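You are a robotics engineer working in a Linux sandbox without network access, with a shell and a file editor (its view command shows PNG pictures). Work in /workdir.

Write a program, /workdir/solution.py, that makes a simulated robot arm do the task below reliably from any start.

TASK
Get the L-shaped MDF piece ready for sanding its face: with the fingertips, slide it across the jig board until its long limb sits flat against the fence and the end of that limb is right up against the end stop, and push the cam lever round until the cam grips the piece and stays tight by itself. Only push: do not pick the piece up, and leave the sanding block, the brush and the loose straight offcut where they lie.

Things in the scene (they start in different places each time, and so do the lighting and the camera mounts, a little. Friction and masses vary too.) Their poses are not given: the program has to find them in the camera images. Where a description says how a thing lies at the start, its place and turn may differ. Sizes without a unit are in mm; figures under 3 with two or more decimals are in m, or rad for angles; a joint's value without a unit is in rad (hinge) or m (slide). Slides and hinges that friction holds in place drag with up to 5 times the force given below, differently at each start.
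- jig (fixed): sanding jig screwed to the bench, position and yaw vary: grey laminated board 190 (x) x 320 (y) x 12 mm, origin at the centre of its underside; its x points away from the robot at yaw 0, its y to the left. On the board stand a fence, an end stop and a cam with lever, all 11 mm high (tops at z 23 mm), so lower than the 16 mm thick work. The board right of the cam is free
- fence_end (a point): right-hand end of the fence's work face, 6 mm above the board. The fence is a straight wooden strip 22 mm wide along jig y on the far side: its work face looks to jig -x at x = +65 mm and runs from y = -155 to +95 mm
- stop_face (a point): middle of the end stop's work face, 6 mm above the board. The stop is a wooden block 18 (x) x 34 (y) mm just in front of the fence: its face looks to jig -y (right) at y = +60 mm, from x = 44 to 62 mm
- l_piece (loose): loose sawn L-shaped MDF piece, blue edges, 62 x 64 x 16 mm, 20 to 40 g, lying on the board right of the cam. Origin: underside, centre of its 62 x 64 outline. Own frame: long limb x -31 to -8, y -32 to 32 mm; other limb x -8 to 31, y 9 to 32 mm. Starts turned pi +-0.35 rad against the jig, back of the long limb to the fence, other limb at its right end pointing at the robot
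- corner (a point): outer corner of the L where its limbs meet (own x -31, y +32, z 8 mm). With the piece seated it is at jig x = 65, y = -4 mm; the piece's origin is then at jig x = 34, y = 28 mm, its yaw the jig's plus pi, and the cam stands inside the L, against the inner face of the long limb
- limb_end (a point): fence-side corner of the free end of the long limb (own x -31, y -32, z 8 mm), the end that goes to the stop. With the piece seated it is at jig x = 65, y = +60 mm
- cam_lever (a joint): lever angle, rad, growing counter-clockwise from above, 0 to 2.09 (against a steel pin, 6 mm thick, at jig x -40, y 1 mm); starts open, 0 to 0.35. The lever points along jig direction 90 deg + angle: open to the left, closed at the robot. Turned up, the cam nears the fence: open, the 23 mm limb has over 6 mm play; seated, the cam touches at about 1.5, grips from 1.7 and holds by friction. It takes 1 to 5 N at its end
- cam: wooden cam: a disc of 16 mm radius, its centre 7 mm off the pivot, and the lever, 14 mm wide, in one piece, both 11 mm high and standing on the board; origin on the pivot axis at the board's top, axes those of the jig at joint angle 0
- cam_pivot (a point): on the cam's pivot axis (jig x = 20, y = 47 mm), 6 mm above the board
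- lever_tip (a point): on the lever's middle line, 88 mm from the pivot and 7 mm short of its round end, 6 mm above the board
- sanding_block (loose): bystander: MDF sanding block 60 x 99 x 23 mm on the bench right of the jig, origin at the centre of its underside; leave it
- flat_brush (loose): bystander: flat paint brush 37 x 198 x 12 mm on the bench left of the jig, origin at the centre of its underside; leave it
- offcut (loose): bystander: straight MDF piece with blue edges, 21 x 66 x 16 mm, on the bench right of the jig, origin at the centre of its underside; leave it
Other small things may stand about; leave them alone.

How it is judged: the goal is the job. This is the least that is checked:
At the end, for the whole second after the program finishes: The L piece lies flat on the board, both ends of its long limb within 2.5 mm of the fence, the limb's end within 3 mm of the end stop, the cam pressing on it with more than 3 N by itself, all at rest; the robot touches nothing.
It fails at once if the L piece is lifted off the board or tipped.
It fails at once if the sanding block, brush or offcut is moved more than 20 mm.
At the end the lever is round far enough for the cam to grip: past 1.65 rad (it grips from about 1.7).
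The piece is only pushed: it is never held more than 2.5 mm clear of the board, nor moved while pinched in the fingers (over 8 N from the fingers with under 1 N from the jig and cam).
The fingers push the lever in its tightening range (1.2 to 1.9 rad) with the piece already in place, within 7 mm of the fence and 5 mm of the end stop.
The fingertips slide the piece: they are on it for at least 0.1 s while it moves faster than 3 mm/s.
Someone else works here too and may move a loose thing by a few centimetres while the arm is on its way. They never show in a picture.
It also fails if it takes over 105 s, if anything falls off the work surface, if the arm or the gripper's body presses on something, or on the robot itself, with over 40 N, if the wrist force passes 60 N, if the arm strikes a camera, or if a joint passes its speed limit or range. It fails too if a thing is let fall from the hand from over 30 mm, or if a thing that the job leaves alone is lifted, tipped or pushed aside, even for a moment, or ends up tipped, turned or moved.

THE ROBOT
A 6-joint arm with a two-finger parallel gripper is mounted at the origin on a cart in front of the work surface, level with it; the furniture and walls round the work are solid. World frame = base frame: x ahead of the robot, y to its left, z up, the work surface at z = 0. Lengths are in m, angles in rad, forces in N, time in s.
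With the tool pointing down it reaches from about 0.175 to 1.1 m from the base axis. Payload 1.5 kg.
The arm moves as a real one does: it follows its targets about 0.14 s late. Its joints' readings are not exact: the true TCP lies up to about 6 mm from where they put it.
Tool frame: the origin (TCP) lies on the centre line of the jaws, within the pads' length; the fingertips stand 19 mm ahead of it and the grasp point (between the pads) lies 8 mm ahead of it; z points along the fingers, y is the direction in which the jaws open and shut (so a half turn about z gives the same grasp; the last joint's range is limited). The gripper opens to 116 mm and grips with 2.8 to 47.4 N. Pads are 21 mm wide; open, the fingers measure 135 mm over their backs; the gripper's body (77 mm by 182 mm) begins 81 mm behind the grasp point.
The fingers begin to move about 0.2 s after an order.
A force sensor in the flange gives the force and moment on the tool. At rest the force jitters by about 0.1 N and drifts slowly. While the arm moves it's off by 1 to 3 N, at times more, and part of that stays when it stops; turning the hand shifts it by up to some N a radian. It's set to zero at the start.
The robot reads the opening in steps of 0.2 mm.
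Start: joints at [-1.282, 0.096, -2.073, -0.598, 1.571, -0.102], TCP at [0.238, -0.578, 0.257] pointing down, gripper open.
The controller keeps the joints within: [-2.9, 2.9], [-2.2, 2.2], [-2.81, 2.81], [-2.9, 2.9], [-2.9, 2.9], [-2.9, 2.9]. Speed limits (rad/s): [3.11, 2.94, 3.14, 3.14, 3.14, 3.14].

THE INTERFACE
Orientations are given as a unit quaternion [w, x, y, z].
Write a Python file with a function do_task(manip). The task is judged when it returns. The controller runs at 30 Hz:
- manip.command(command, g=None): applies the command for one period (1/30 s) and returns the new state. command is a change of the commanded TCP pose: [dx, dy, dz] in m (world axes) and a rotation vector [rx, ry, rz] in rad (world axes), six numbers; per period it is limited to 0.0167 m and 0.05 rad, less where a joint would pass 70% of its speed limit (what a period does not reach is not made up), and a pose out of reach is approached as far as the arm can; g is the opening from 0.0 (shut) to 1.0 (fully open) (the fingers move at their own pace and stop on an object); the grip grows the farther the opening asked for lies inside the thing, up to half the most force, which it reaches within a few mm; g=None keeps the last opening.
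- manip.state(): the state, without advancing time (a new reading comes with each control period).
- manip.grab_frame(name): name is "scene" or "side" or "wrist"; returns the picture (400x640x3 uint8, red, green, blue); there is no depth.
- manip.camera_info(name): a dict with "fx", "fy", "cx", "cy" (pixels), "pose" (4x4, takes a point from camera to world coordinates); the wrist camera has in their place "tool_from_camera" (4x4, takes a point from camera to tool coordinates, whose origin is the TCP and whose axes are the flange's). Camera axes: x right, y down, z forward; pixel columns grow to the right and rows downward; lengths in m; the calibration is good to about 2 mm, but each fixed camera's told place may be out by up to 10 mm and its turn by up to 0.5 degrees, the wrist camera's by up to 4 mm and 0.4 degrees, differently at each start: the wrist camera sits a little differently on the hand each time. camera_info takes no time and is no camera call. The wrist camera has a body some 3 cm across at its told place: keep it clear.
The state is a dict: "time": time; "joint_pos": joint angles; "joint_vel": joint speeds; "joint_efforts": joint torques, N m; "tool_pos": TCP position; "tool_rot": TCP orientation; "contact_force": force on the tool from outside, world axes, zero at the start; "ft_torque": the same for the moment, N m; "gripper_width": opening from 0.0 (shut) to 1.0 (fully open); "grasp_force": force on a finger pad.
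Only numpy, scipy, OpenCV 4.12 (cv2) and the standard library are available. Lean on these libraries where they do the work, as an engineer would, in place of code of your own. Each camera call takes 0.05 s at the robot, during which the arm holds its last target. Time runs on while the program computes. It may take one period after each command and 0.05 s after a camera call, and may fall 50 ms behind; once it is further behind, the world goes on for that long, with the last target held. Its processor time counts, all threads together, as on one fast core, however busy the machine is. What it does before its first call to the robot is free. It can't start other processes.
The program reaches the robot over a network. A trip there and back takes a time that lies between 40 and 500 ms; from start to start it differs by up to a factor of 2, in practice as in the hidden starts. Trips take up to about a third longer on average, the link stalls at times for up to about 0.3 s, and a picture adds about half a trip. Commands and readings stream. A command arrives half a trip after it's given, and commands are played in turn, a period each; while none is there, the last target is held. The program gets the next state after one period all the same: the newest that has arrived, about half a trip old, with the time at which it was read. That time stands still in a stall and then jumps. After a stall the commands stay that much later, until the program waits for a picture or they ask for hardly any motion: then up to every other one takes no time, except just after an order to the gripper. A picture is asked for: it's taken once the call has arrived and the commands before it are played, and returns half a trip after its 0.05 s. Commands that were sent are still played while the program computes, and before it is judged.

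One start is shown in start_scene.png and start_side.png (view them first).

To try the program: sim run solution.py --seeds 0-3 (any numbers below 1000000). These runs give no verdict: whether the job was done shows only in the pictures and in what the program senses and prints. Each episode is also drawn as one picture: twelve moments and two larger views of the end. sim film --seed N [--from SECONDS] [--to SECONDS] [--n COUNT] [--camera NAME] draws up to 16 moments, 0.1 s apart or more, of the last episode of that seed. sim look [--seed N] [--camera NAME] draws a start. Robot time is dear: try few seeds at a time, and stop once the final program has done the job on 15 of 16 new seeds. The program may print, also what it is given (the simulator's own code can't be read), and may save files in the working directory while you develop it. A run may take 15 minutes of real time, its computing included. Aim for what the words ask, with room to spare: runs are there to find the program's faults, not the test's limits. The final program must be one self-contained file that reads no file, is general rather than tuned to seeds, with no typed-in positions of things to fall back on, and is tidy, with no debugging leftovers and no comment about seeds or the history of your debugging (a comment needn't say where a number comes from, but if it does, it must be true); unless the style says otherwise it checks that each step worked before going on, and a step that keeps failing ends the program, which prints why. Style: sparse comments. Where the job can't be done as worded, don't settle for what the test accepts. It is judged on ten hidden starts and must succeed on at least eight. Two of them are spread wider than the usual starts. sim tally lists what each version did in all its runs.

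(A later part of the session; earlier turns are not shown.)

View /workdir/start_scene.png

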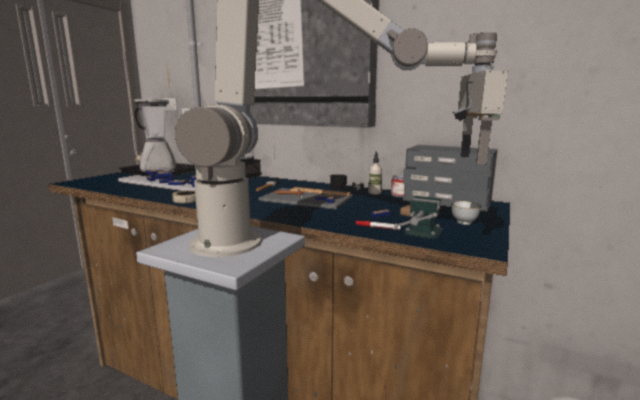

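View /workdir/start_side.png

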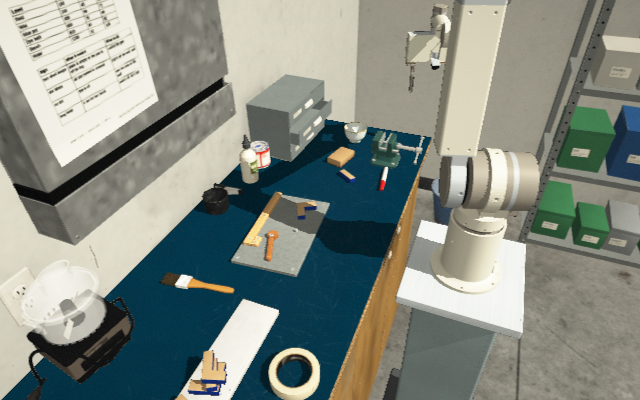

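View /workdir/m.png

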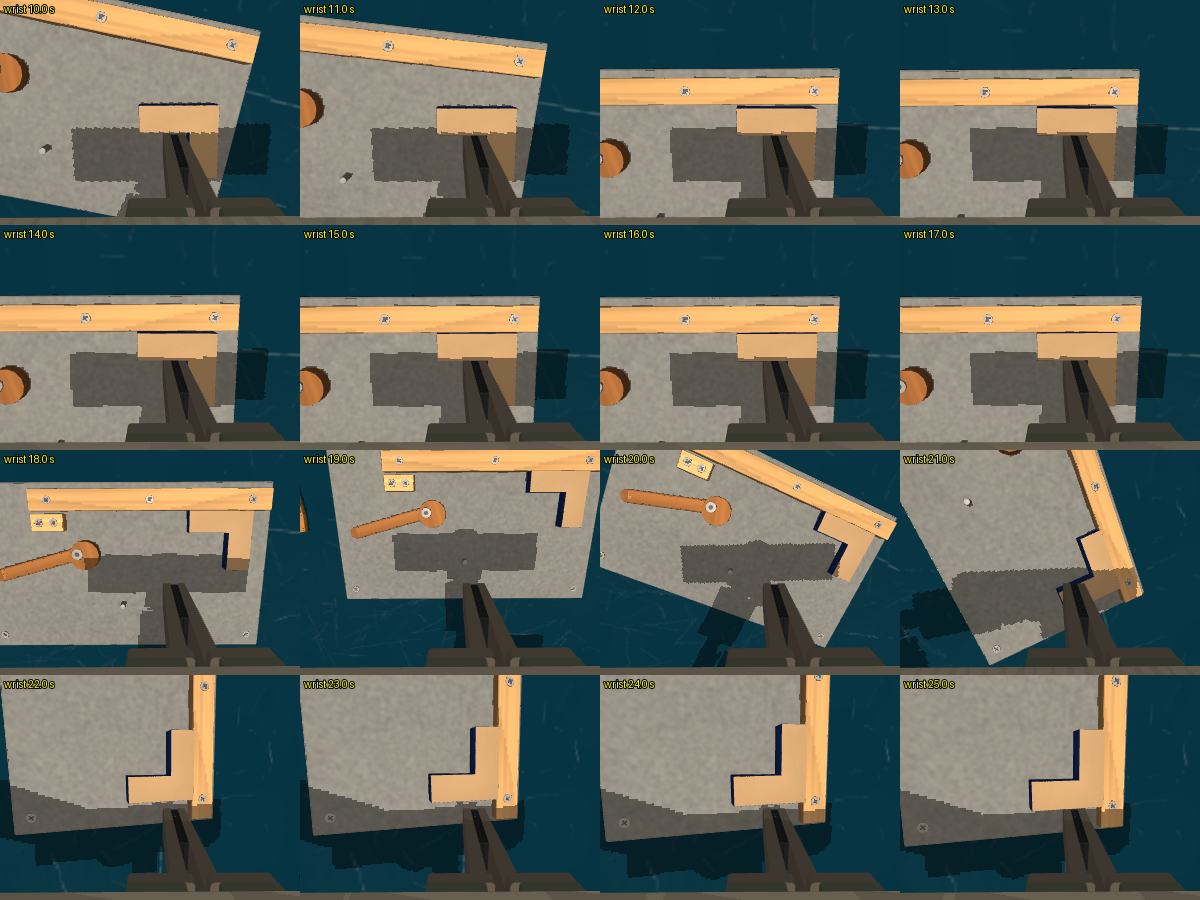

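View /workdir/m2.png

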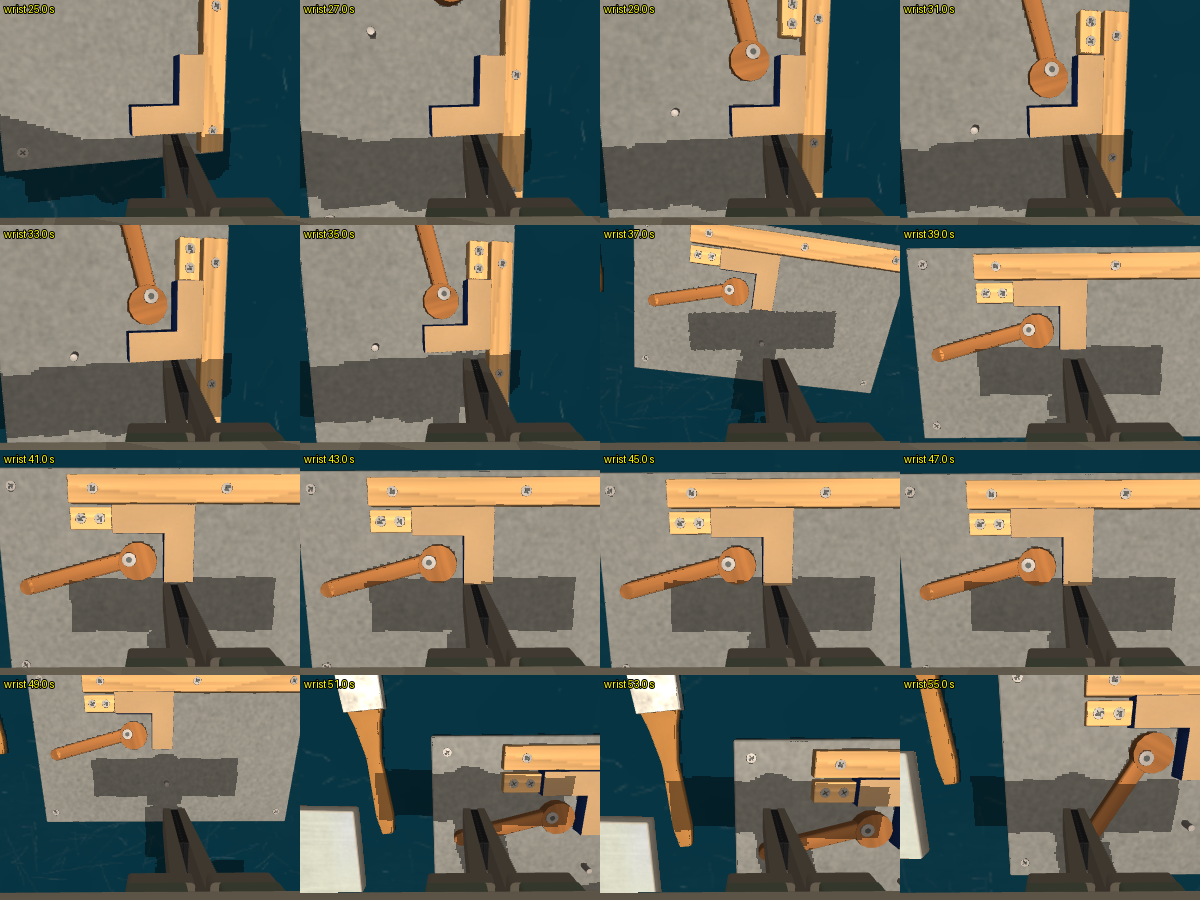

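```bash
cd /workdir; mkdir -p fm; one(){ s=$1; for t in $2; do e=$(python3 -c "print($t+1.5)"); f=$(sim film --seed $s --from $t --to $e --n 16 --camera wrist | awk '{print $2}'); mv $f fm/${s}_$t.png; done; }; time (for s in $(seq 4000 4015); do one $s "14.4 16.0 17.6 31.0 32.6 34.2 35.8"; done); ls fm | wc -l
cat > mont.py <<'E'
import cv2,numpy as np,sys
def frames(s,ts):
    for t in ts:
        im=cv2.imread(f'fm/{s}_{t}.png')
        for k in range(16): yield t+k*.1, im[(k//4)*225:(k//4+1)*225,(k%4)*300:(k%4+1)*300]
for ts in ((14.4,16.0,17.6),(31.0,32.6,34.2,35.8)):
  for s in range(4000,4016):
    F=list(frames(s,ts))
    b=[int(((f[...,0].astype(int)>f[...,1]+10)&(f[...,0].astype(int)>f[...,2]+10))[20:190,90:260].sum()) for t,f in F]
    print(s,' '.join('%d'%(x//10) for x in b))
E
python3 mont.py
```

```text
112
4000 13 13 13 13 12 12 12 13 12 7 7 8 10 9 7 8 8 8 8 8 8 8 5 3 2 2 2 2 2 2 2 2 6 5 7 6 10 11 10 3 9 6 1 1 2 6 9 12
4001 330 332 332 332 331 331 335 358 361 360 353 331 329 342 351 351 351 351 351 351 351 350 349 349 349 349 349 349 349 349 349 348 348 348 348 349 374 443 538 602 542 460 342 224 132 98 140 212
4002 973 973 973 973 978 990 996 996 996 996 994 987 980 978 978 978 985 998 997 997 996 999 1002 1003 1001 999 1000 1001 1001 1002 1002 1002 1003 1002 1002 1002 1002 1002 1002 1002 1002 1002 1002 1002 995 993 993 992
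4003 219 219 222 222 222 220 221 222 221 222 221 214 215 214 214 214 214 215 215 215 215 215 215 215 222 217 207 210 207 207 211 223 219 209 209 205 208 194 168 140 94 52 39 26 31 29 29 30
4004 245 245 245 245 245 245 247 252 253 252 252 252 252 252 252 252 252 252 252 254 254 254 251 245 255 254 254 254 254 255 255 255 255 255 255 255 255 255 255 255 255 252 250 238 228 219 232 244
4005 1000 1000 999 992 989 988 987 991 991 991 991 991 991 991 991 991 969 937 889 872 872 888 896 940 975 1035 1059 1053 997 881 697 525 377 249 157 172 304 392 454 475 390 391 391 391 391 389 388 388
4006 226 226 226 223 218 221 221 221 221 221 226 226 226 226 226 226 226 226 226 226 226 226 226 226 229 279 342 391 402 367 286 189 104 88 147 226 301 387 441 467 455 452 448 445 445 445 445 445
4007 971 971 971 971 971 971 971 971 985 990 1001 1001 989 982 983 992 998 998 997 997 996 986 986 986 986 988 988 988 988 988 988 988 988 983 967 959 928 888 879 928 985 1043 1055 1025 909 733 548 387
4008 951 951 951 951 951 951 945 945 952 967 970 970 970 970 960 963 961 960 960 960 962 963 963 963 963 963 963 961 960 934 885 871 870 874 876 924 940 998 1040 1027 955 811 641 482 338 202 192 250
4009 15 15 15 14 14 14 14 14 14 7 7 7 8 0 0 6 7 6 5 4 2 0 0 0 0 0 0 0 0 0 0 0 0 0 0 0 2 7 2 7 1 10 12 10 13 13 16 17
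4010 910 910 909 920 919 915 913 913 913 914 914 914 912 912 913 925 922 916 910 911 922 922 922 922 922 920 923 923 923 923 923 923 923 923 923 922 918 913 905 876 847 871 910 946 951 934 862 765
4011 939 939 940 943 943 945 946 947 947 947 947 947 947 947 947 947 947 945 945 945 942 933 914 905 913 906 873 767 638 498 361 211 179 283 419 502 529 543 543 543 542 542 542 542 550 515 462 403
4012 1098 1100 1102 1102 1103 1103 1111 1111 1111 1111 1111 1111 1111 1111 1110 1092 1075 1038 1018 1027 1029 1030 1044 1066 1088 1122 1133 1099 1015 886 729 558 384 253 193 165 258 365 435 473 491 492 491 491 492 491 491 483
4013 1016 1016 1008 1005 1011 1016 1018 1018 1018 1018 1022 1022 1021 1021 1021 1021 1021 1021 1021 1021 1022 1018 1010 1008 1007 1007 1006 1023 1068 1094 1081 1009 886 743 561 370 211 132 172 276 381 445 461 470 470 473 472 472
4014 333 348 351 351 351 349 348 348 347 341 342 342 342 342 342 342 346 346 346 346 346 346 346 346 346 346 346 346 346 347 368 427 484 509 480 424 327 233 135 107 150 221 296 356 408 423 419 421
4015 8 8 8 8 8 7 8 5 4 5 5 0 0 0 0 0 0 0 0 0 0 0 0 4 5 4 4 0 1 2 14 10 19 21 27 28 11 9 15 43 66 80 88 94 90 90 90 90
4000 39 39 39 39 39 39 39 39 39 40 40 38 38 38 38 38 38 41 39 39 39 39 39 39 39 40 39 39 39 39 39 39 39 39 39 40 39 39 39 39 37 37 39 34 30 25 24 25 25 25 24 23 21 19 18 16 15 13 12 10 9 7 6 5
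4001 584 584 584 585 587 583 577 578 580 586 587 587 587 586 586 586 589 595 595 595 595 595 589 580 580 580 581 584 585 585 585 586 585 585 585 585 584 583 585 590 581 568 565 566 561 586 692 787 826 807 754 698 673 648 635 581 516 482 441 397 355 315 277 246
4002 533 531 532 533 532 530 531 531 531 531 531 531 531 531 532 532 531 532 531 532 532 532 531 530 526 527 526 527 526 526 525 526 526 526 529 529 528 528 528 528 527 528 528 528 528 528 528 528 528 528 528 528 528 534 549 579 598 603 605 616 634 640 619 590
4003 222 222 222 221 221 221 221 221 220 220 220 219 219 220 220 220 220 220 220 220 219 219 219 219 219 220 220 220 220 219 220 220 221 221 222 234 244 243 235 224 216 214 211 209 202 194 185 178 167 160 152 143 128 86 40 22 15 12 11 10 9 9 9 10
4004 219 220 220 221 220 220 220 220 220 220 220 221 218 219 217 219 226 227 227 227 227 227 227 227 227 227 226 226 226 226 226 226 226 225 225 225 225 224 224 224 224 226 226 226 226 225 226 227 227 239 264 326 394 417 397 367 337 320 303 284 263 247 226 207
4005 605 607 608 608 604 600 600 600 600 599 600 601 601 601 601 601 601 601 600 600 600 584 575 568 571 631 738 820 844 820 751 707 678 643 624 572 507 455 415 385 364 345 324 312 295 274 270 298 355 411 442 360 369 368 367 368 368 370 372 372 346 304 250 192
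4006 645 645 645 645 645 645 645 644 644 644 644 645 645 645 645 644 646 649 648 648 656 731 821 846 837 820 799 777 745 707 659 600 542 488 443 411 385 363 342 325 307 295 311 345 391 416 426 426 425 426 423 424 423 423 423 426 401 331 244 176 104 126 251 503
4007 669 669 669 669 669 669 666 662 672 677 677 677 677 677 677 677 677 677 676 674 674 674 673 673 673 673 673 673 672 672 672 672 671 671 671 670 669 669 667 662 663 667 672 699 774 840 877 876 856 835 812 782 742 687 619 548 488 441 406 380 358 343 334 321
4008 579 575 575 575 575 575 575 575 575 575 575 574 578 578 579 579 579 580 581 580 580 580 580 582 583 583 583 583 583 582 581 583 586 585 575 572 567 551 572 673 757 781 764 744 727 722 702 673 626 564 508 459 425 397 376 359 345 335 315 295 313 352 403 431
4009 38 38 38 38 38 38 38 38 38 38 37 38 38 38 38 38 37 37 37 38 37 37 37 37 38 38 38 38 37 37 36 38 36 34 30 25 23 22 24 24 23 23 21 20 17 17 15 13 11 10 8 6 4 3 2 1 0 0 0 0 0 0 0 0
4010 508 504 503 502 502 502 502 501 503 504 507 508 504 499 499 499 499 499 499 499 499 500 500 504 505 506 506 506 506 506 506 506 506 506 506 506 506 505 504 506 507 505 503 500 494 479 496 567 633 644 620 611 617 618 605 577 533 475 423 374 322 266 217 177
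4011 630 630 630 629 628 630 619 612 602 599 596 603 638 729 837 897 878 822 769 738 723 704 650 584 525 473 436 406 380 362 348 338 324 306 327 375 447 498 524 534 537 538 538 538 538 538 536 517 460 379 288 187 102 168 387 643 883 1093 1268 1337 1360 1366 1368 1379
4012 689 689 689 689 688 688 694 694 694 695 694 694 694 694 694 694 694 694 694 694 693 692 694 697 695 694 694 684 675 670 743 856 909 902 874 844 823 797 759 708 645 574 514 462 416 367 325 290 264 240 212 216 264 348 426 470 486 495 495 496 496 496 496 498
4013 589 589 590 596 596 597 595 593 593 593 593 593 593 593 593 593 592 592 592 592 601 603 602 602 602 602 602 601 600 601 605 611 619 622 619 613 624 676 741 792 807 789 771 760 745 714 666 604 536 478 426 380 336 294 257 233 220 197 189 229 311 393 433 451
4014 613 615 615 615 616 615 615 615 615 615 614 614 614 614 614 614 614 614 613 613 613 614 614 614 613 613 613 613 613 612 612 612 611 613 614 615 617 628 671 730 768 772 755 738 731 718 701 660 596 528 472 427 395 367 346 326 300 282 260 266 306 348 379 391
4015 57 57 57 57 57 58 57 58 54 57 57 52 55 52 46 43 40 40 43 48 50 54 52 45 35 30 32 41 53 80 103 111 103 92 86 80 74 73 78 79 79 81 80 80 80 80 79 81 81 63 51 58 61 40 15 27 70 125 133 123 128 126 128 128

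real	8m12.162s
user	0m9.105s
sys	0m2.971s
```

```bash
cd /workdir; cat > mont.py <<'E'
import cv2,numpy as np,sys
def frames(s,ts):
    for t in ts:
        im=cv2.imread(f'fm/{s}_{t}.png')
        for k in range(16): yield t+k*.1, im[(k//4)*225:(k//4+1)*225,(k%4)*300:(k%4+1)*300]
for n,ts,(x0,x1,y0,y1) in (('a',(14.4,16.0,17.6),(125,235,65,175)),('b',(31.0,32.6,34.2,35.8),(115,225,40,150))):
  rows=[]
  for s in range(4000,4016):
    F=list(frames(s,ts)); g=[cv2.GaussianBlur(f[20:].astype(np.float32),(0,0),2) for t,f in F]
    d=np.array([np.abs(a-b).mean() for a,b in zip(g,g[1:])]); k=np.argmax(d>1.6) if (d>1.6).any() else len(d)-3
    print(n,s,round(F[k][0],1))
    r=[cv2.convertScaleAbs(F[int(np.clip(i,0,len(F)-1))][1][y0:y1,x0:x1],alpha=1.4) for i in (k-14,k-10,k-8,k-7,k-6,k-5,k-4,k-3,k-2,k-1,k,k+1)]
    rows.append(np.hstack(r))
  for h in (0,1): cv2.imwrite(f'm{n}{h}.png',cv2.resize(np.vstack(rows[h*8:h*8+8]),None,fx=1.5,fy=1.5,interpolation=cv2.INTER_CUBIC))
E
python3 mont.py | xargs
```

View /workdir/ma0.png

View /workdir/ma1.png

View /workdir/mb0.png

View /workdir/mb1.png

```text
a 4000 17.7 a 4001 15.0 a 4002 18.8 a 4003 16.8 a 4004 18.7 a 4005 15.9 a 4006 16.8 a 4007 18.0 a 4008 17.2 a 4009 17.9 a 4010 18.3 a 4011 16.5 a 4012 15.9 a 4013 17.0 a 4014 17.4 a 4015 17.1 b 4000 35.2 b 4001 34.9 b 4002 31.0 b 4003 34.3 b 4004 35.9 b 4005 33.0 b 4006 33.0 b 4007 35.2 b 4008 34.7 b 4009 34.2 b 4010 35.4 b 4011 32.1 b 4012 33.9 b 4013 34.6 b 4014 34.6 b 4015 32.3
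```

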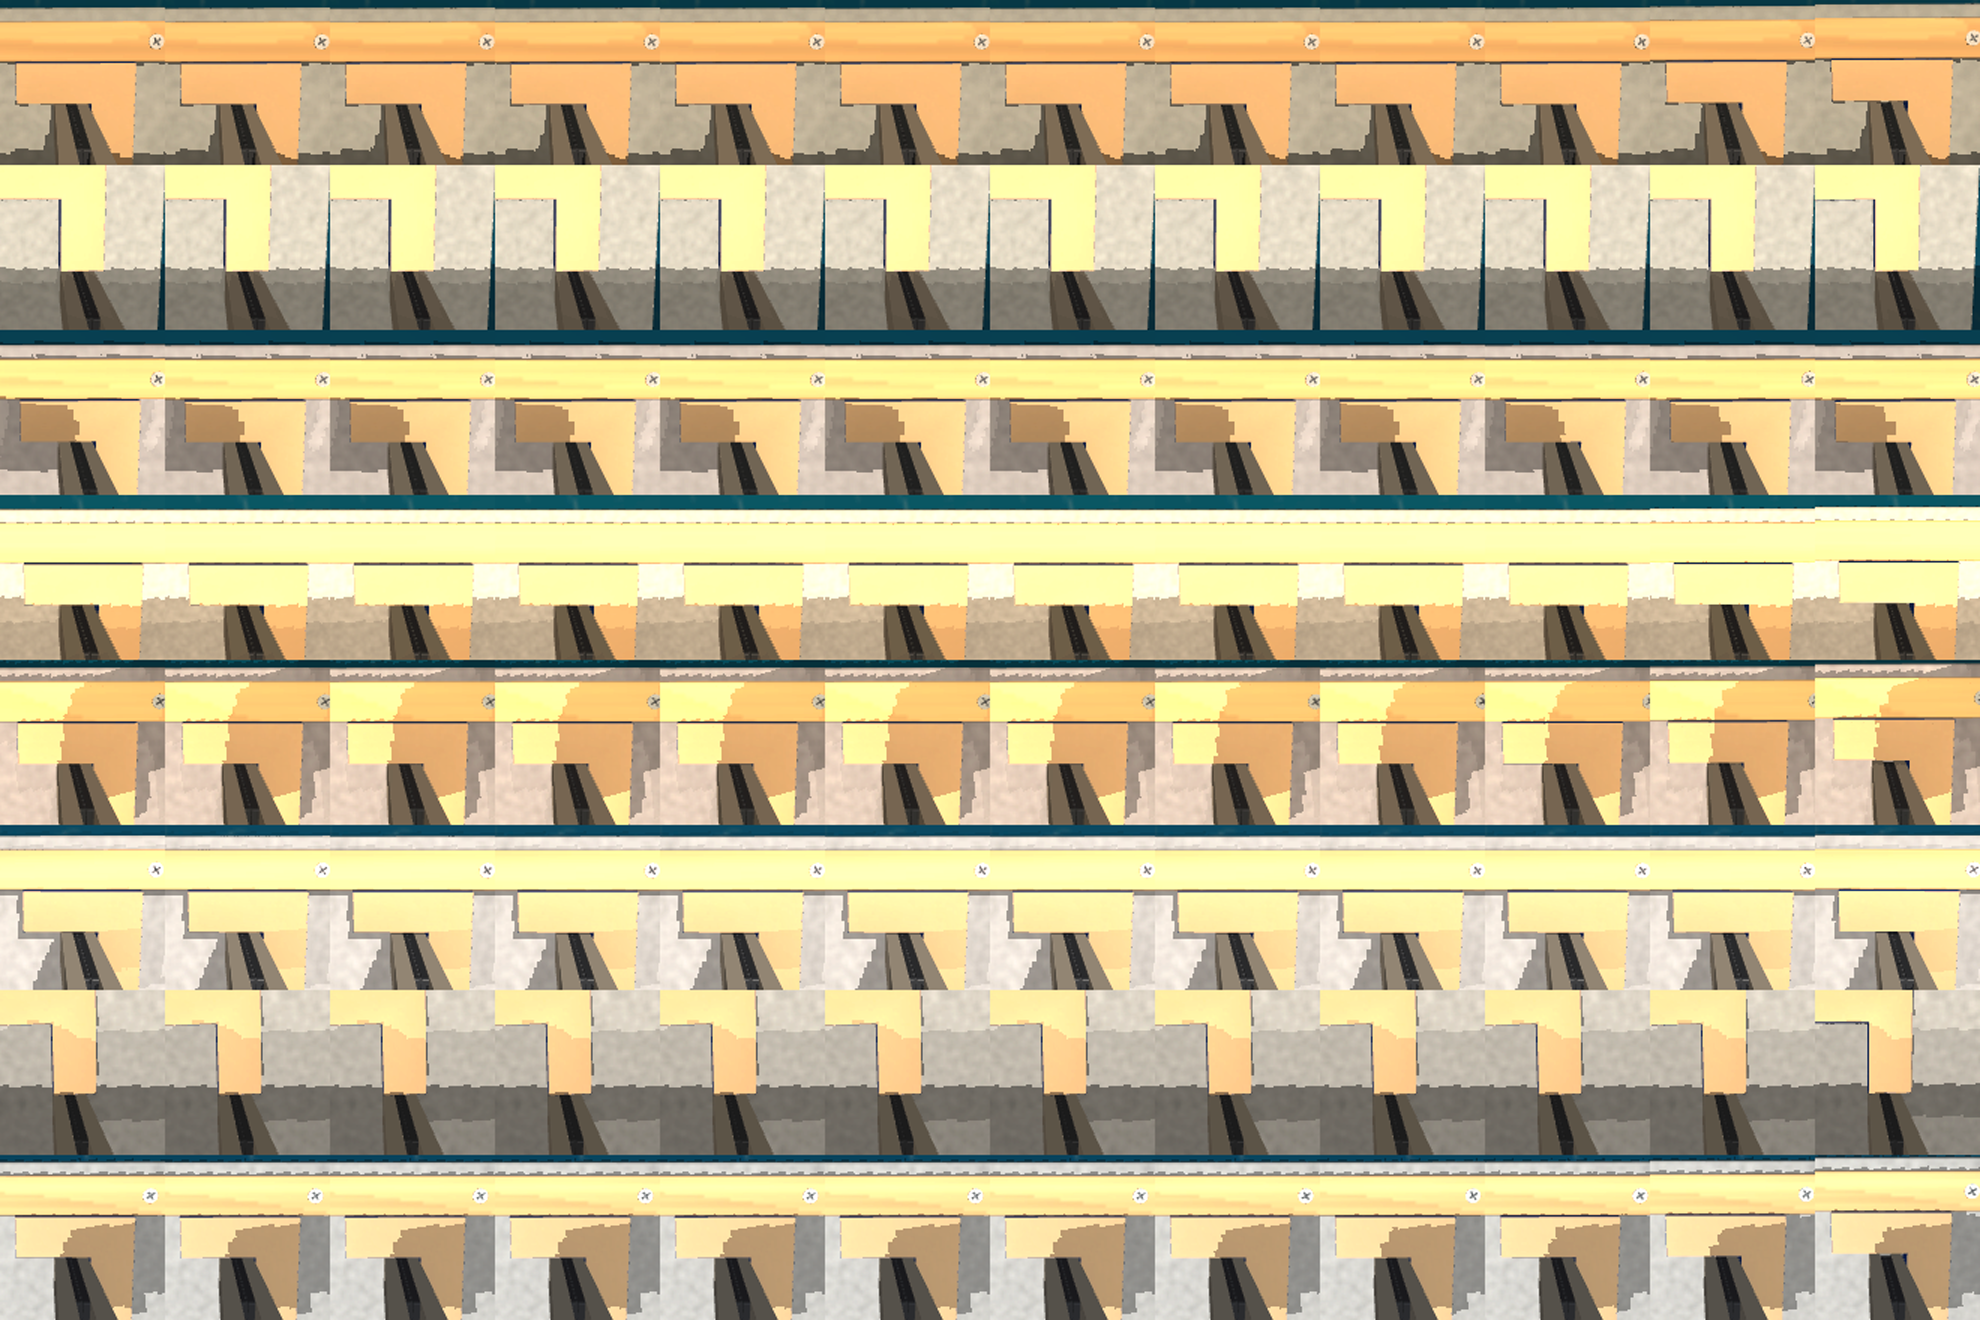

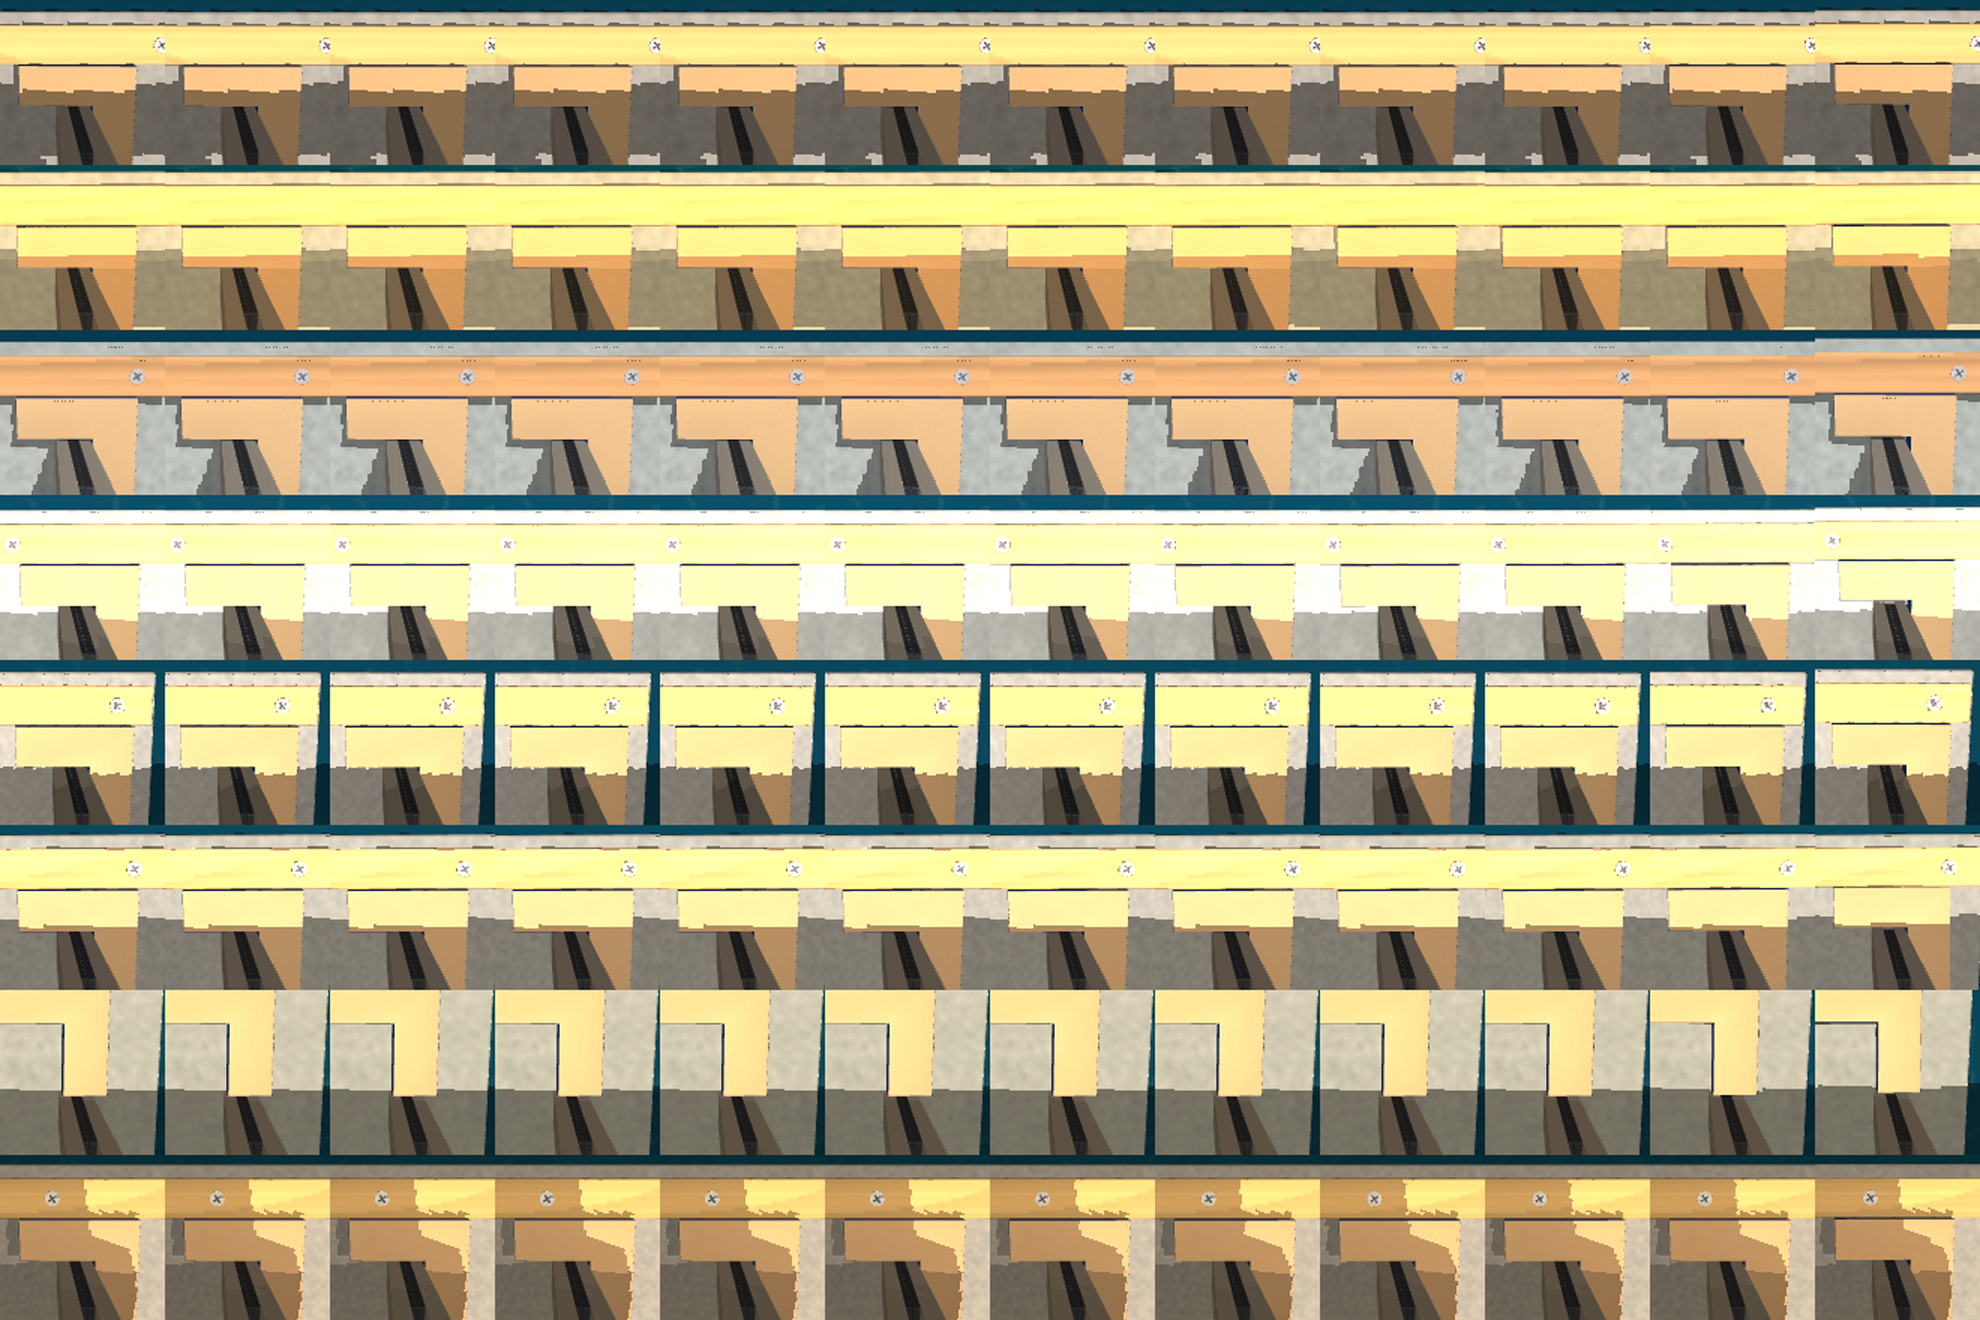

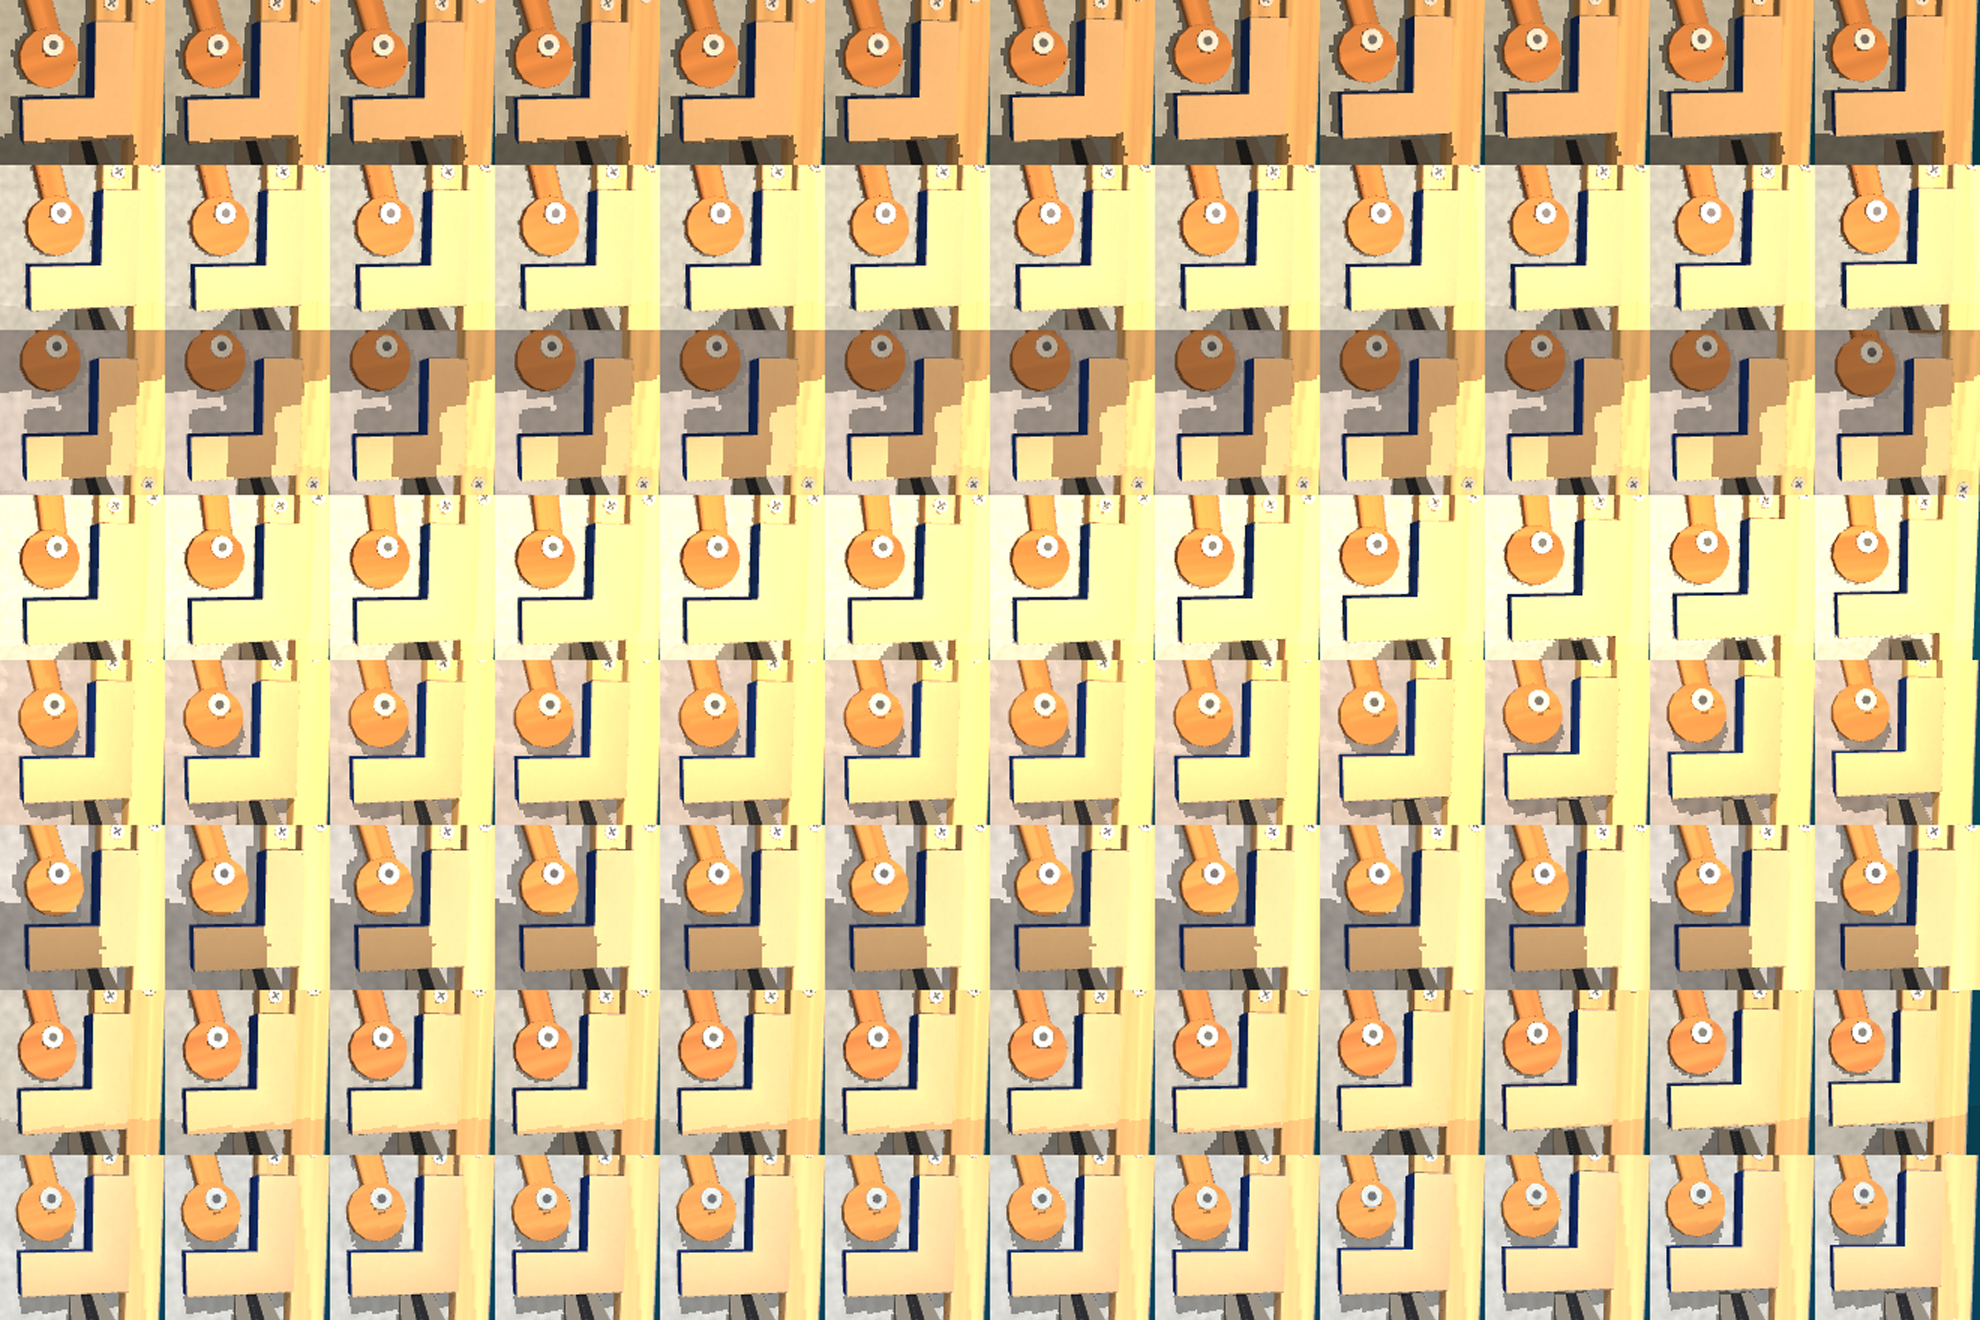

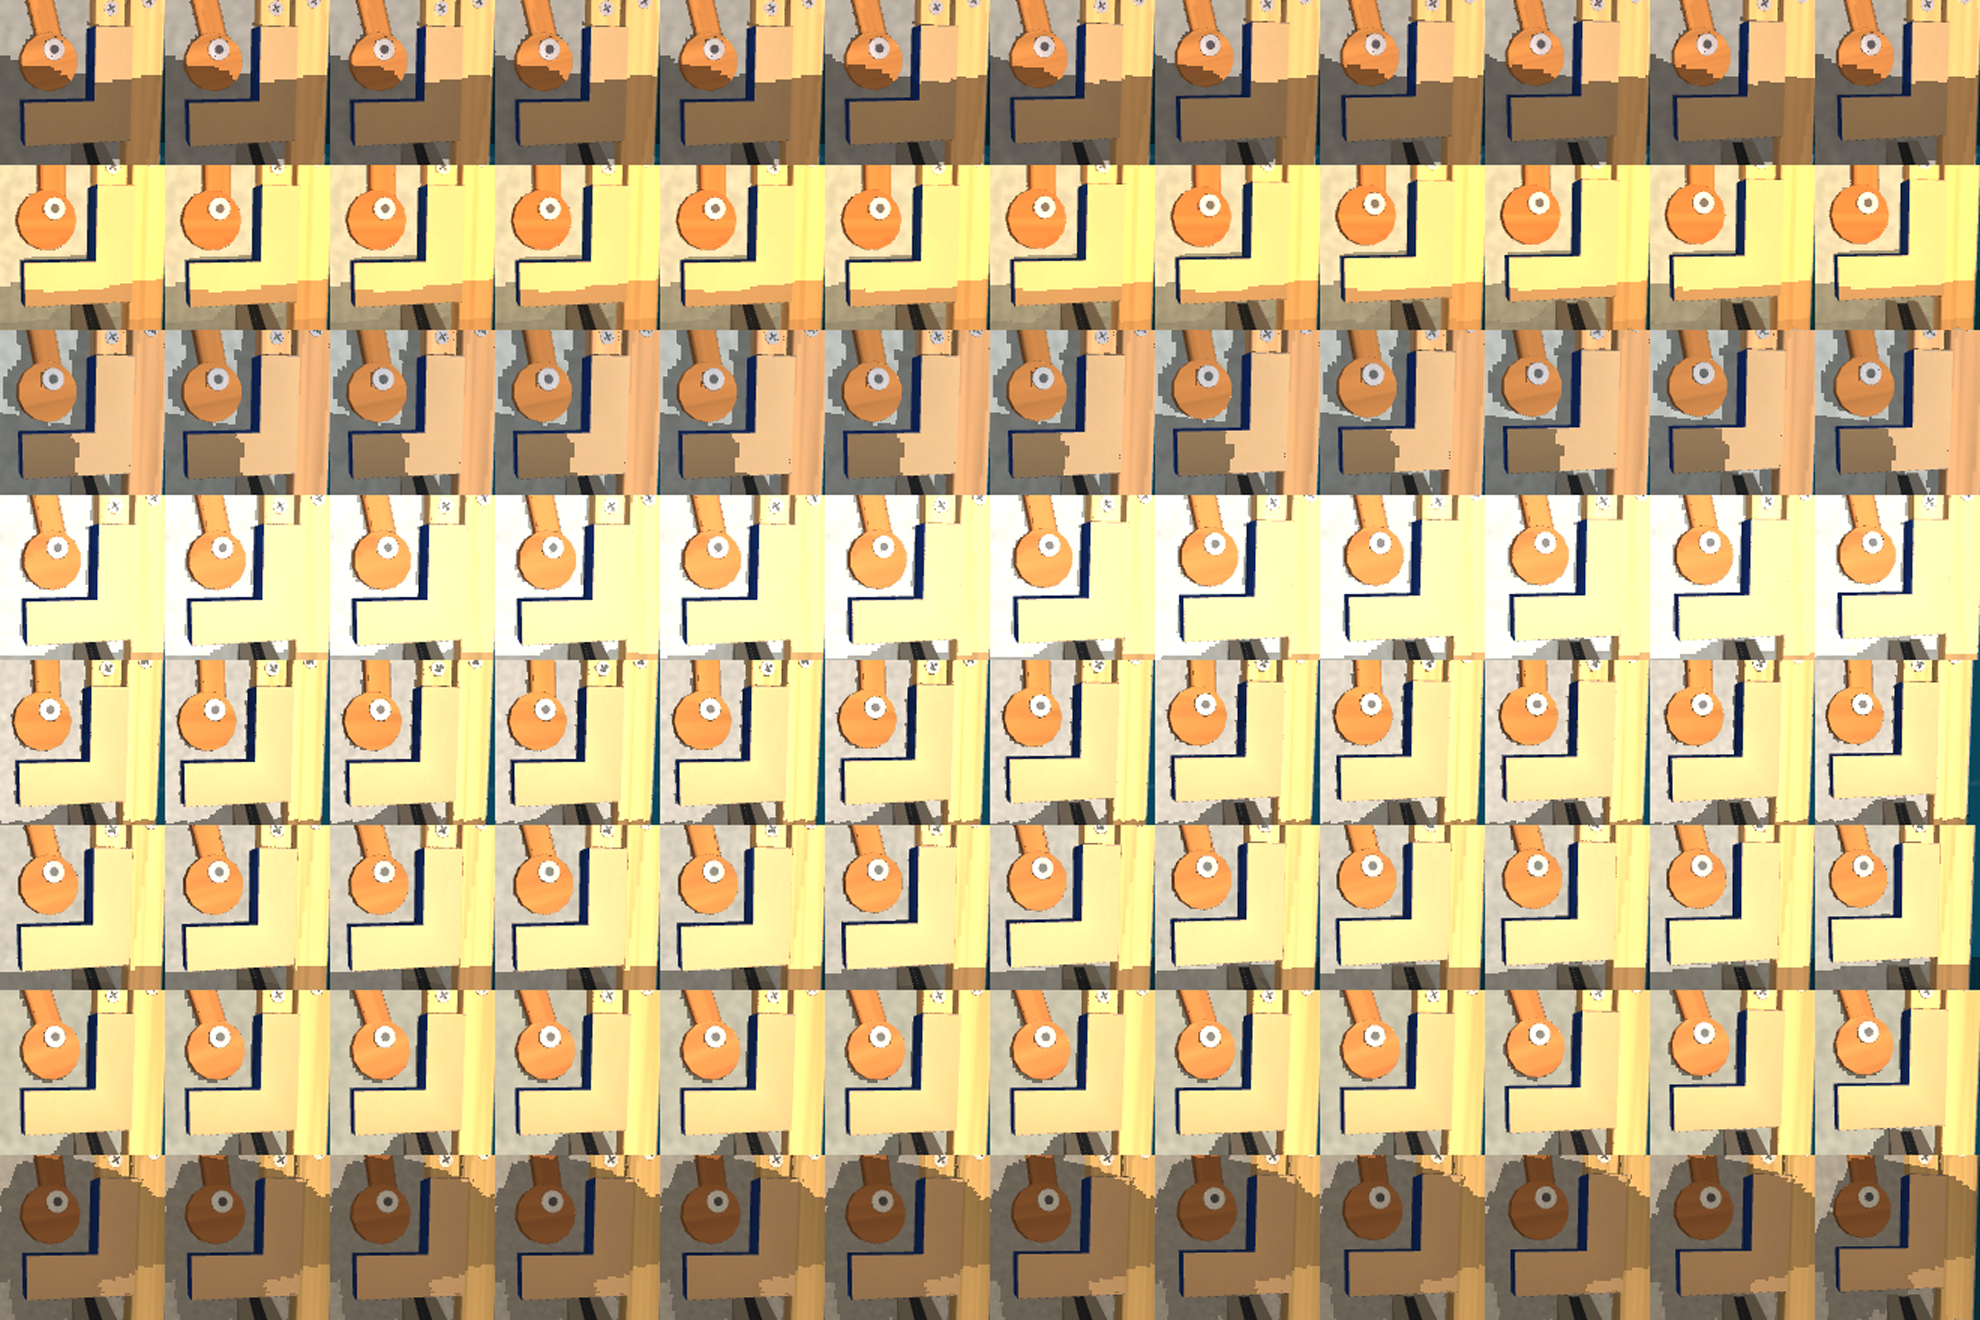

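```bash
cd /workdir; one(){ s=$1; for t in $2; do e=$(python3 -c "print($t+1.5)"); f=$(sim film --seed $s --from $t --to $e --n 16 --camera wrist | awk '{print $2}'); mv $f fm/${s}_$t.png; done; }; one 4013 "41.5 43.1 44.7 46.3 47.9"; one 4002 "19.2"
python3 - <<'E'
import cv2,numpy as np
def frames(s,ts):
    for t in ts:
        im=cv2.imread(f'fm/{s}_{t}.png')
        for k in range(16): yield im[(k//4)*225:(k//4+1)*225,(k%4)*300:(k%4+1)*300]
rows=[]
for s,ts,(x0,x1,y0,y1) in ((4013,(41.5,43.1,44.7,46.3,47.9),(100,210,35,145)),(4001,(14.4,16.0,17.6),(100,210,35,145)),(4002,(19.2,),(125,235,65,175)),(4002,(34.2,35.8),(115,225,40,150))):
    F=[f[y0:y1,x0:x1] for f in frames(s,ts)]
    rows+=[np.hstack(F[i:i+16]) for i in range(0,len(F),16)]
cv2.imwrite('m.png',cv2.resize(np.vstack(rows),None,fx=1.13,fy=1.13,interpolation=cv2.INTER_CUBIC))
E
```

View /workdir/m.png

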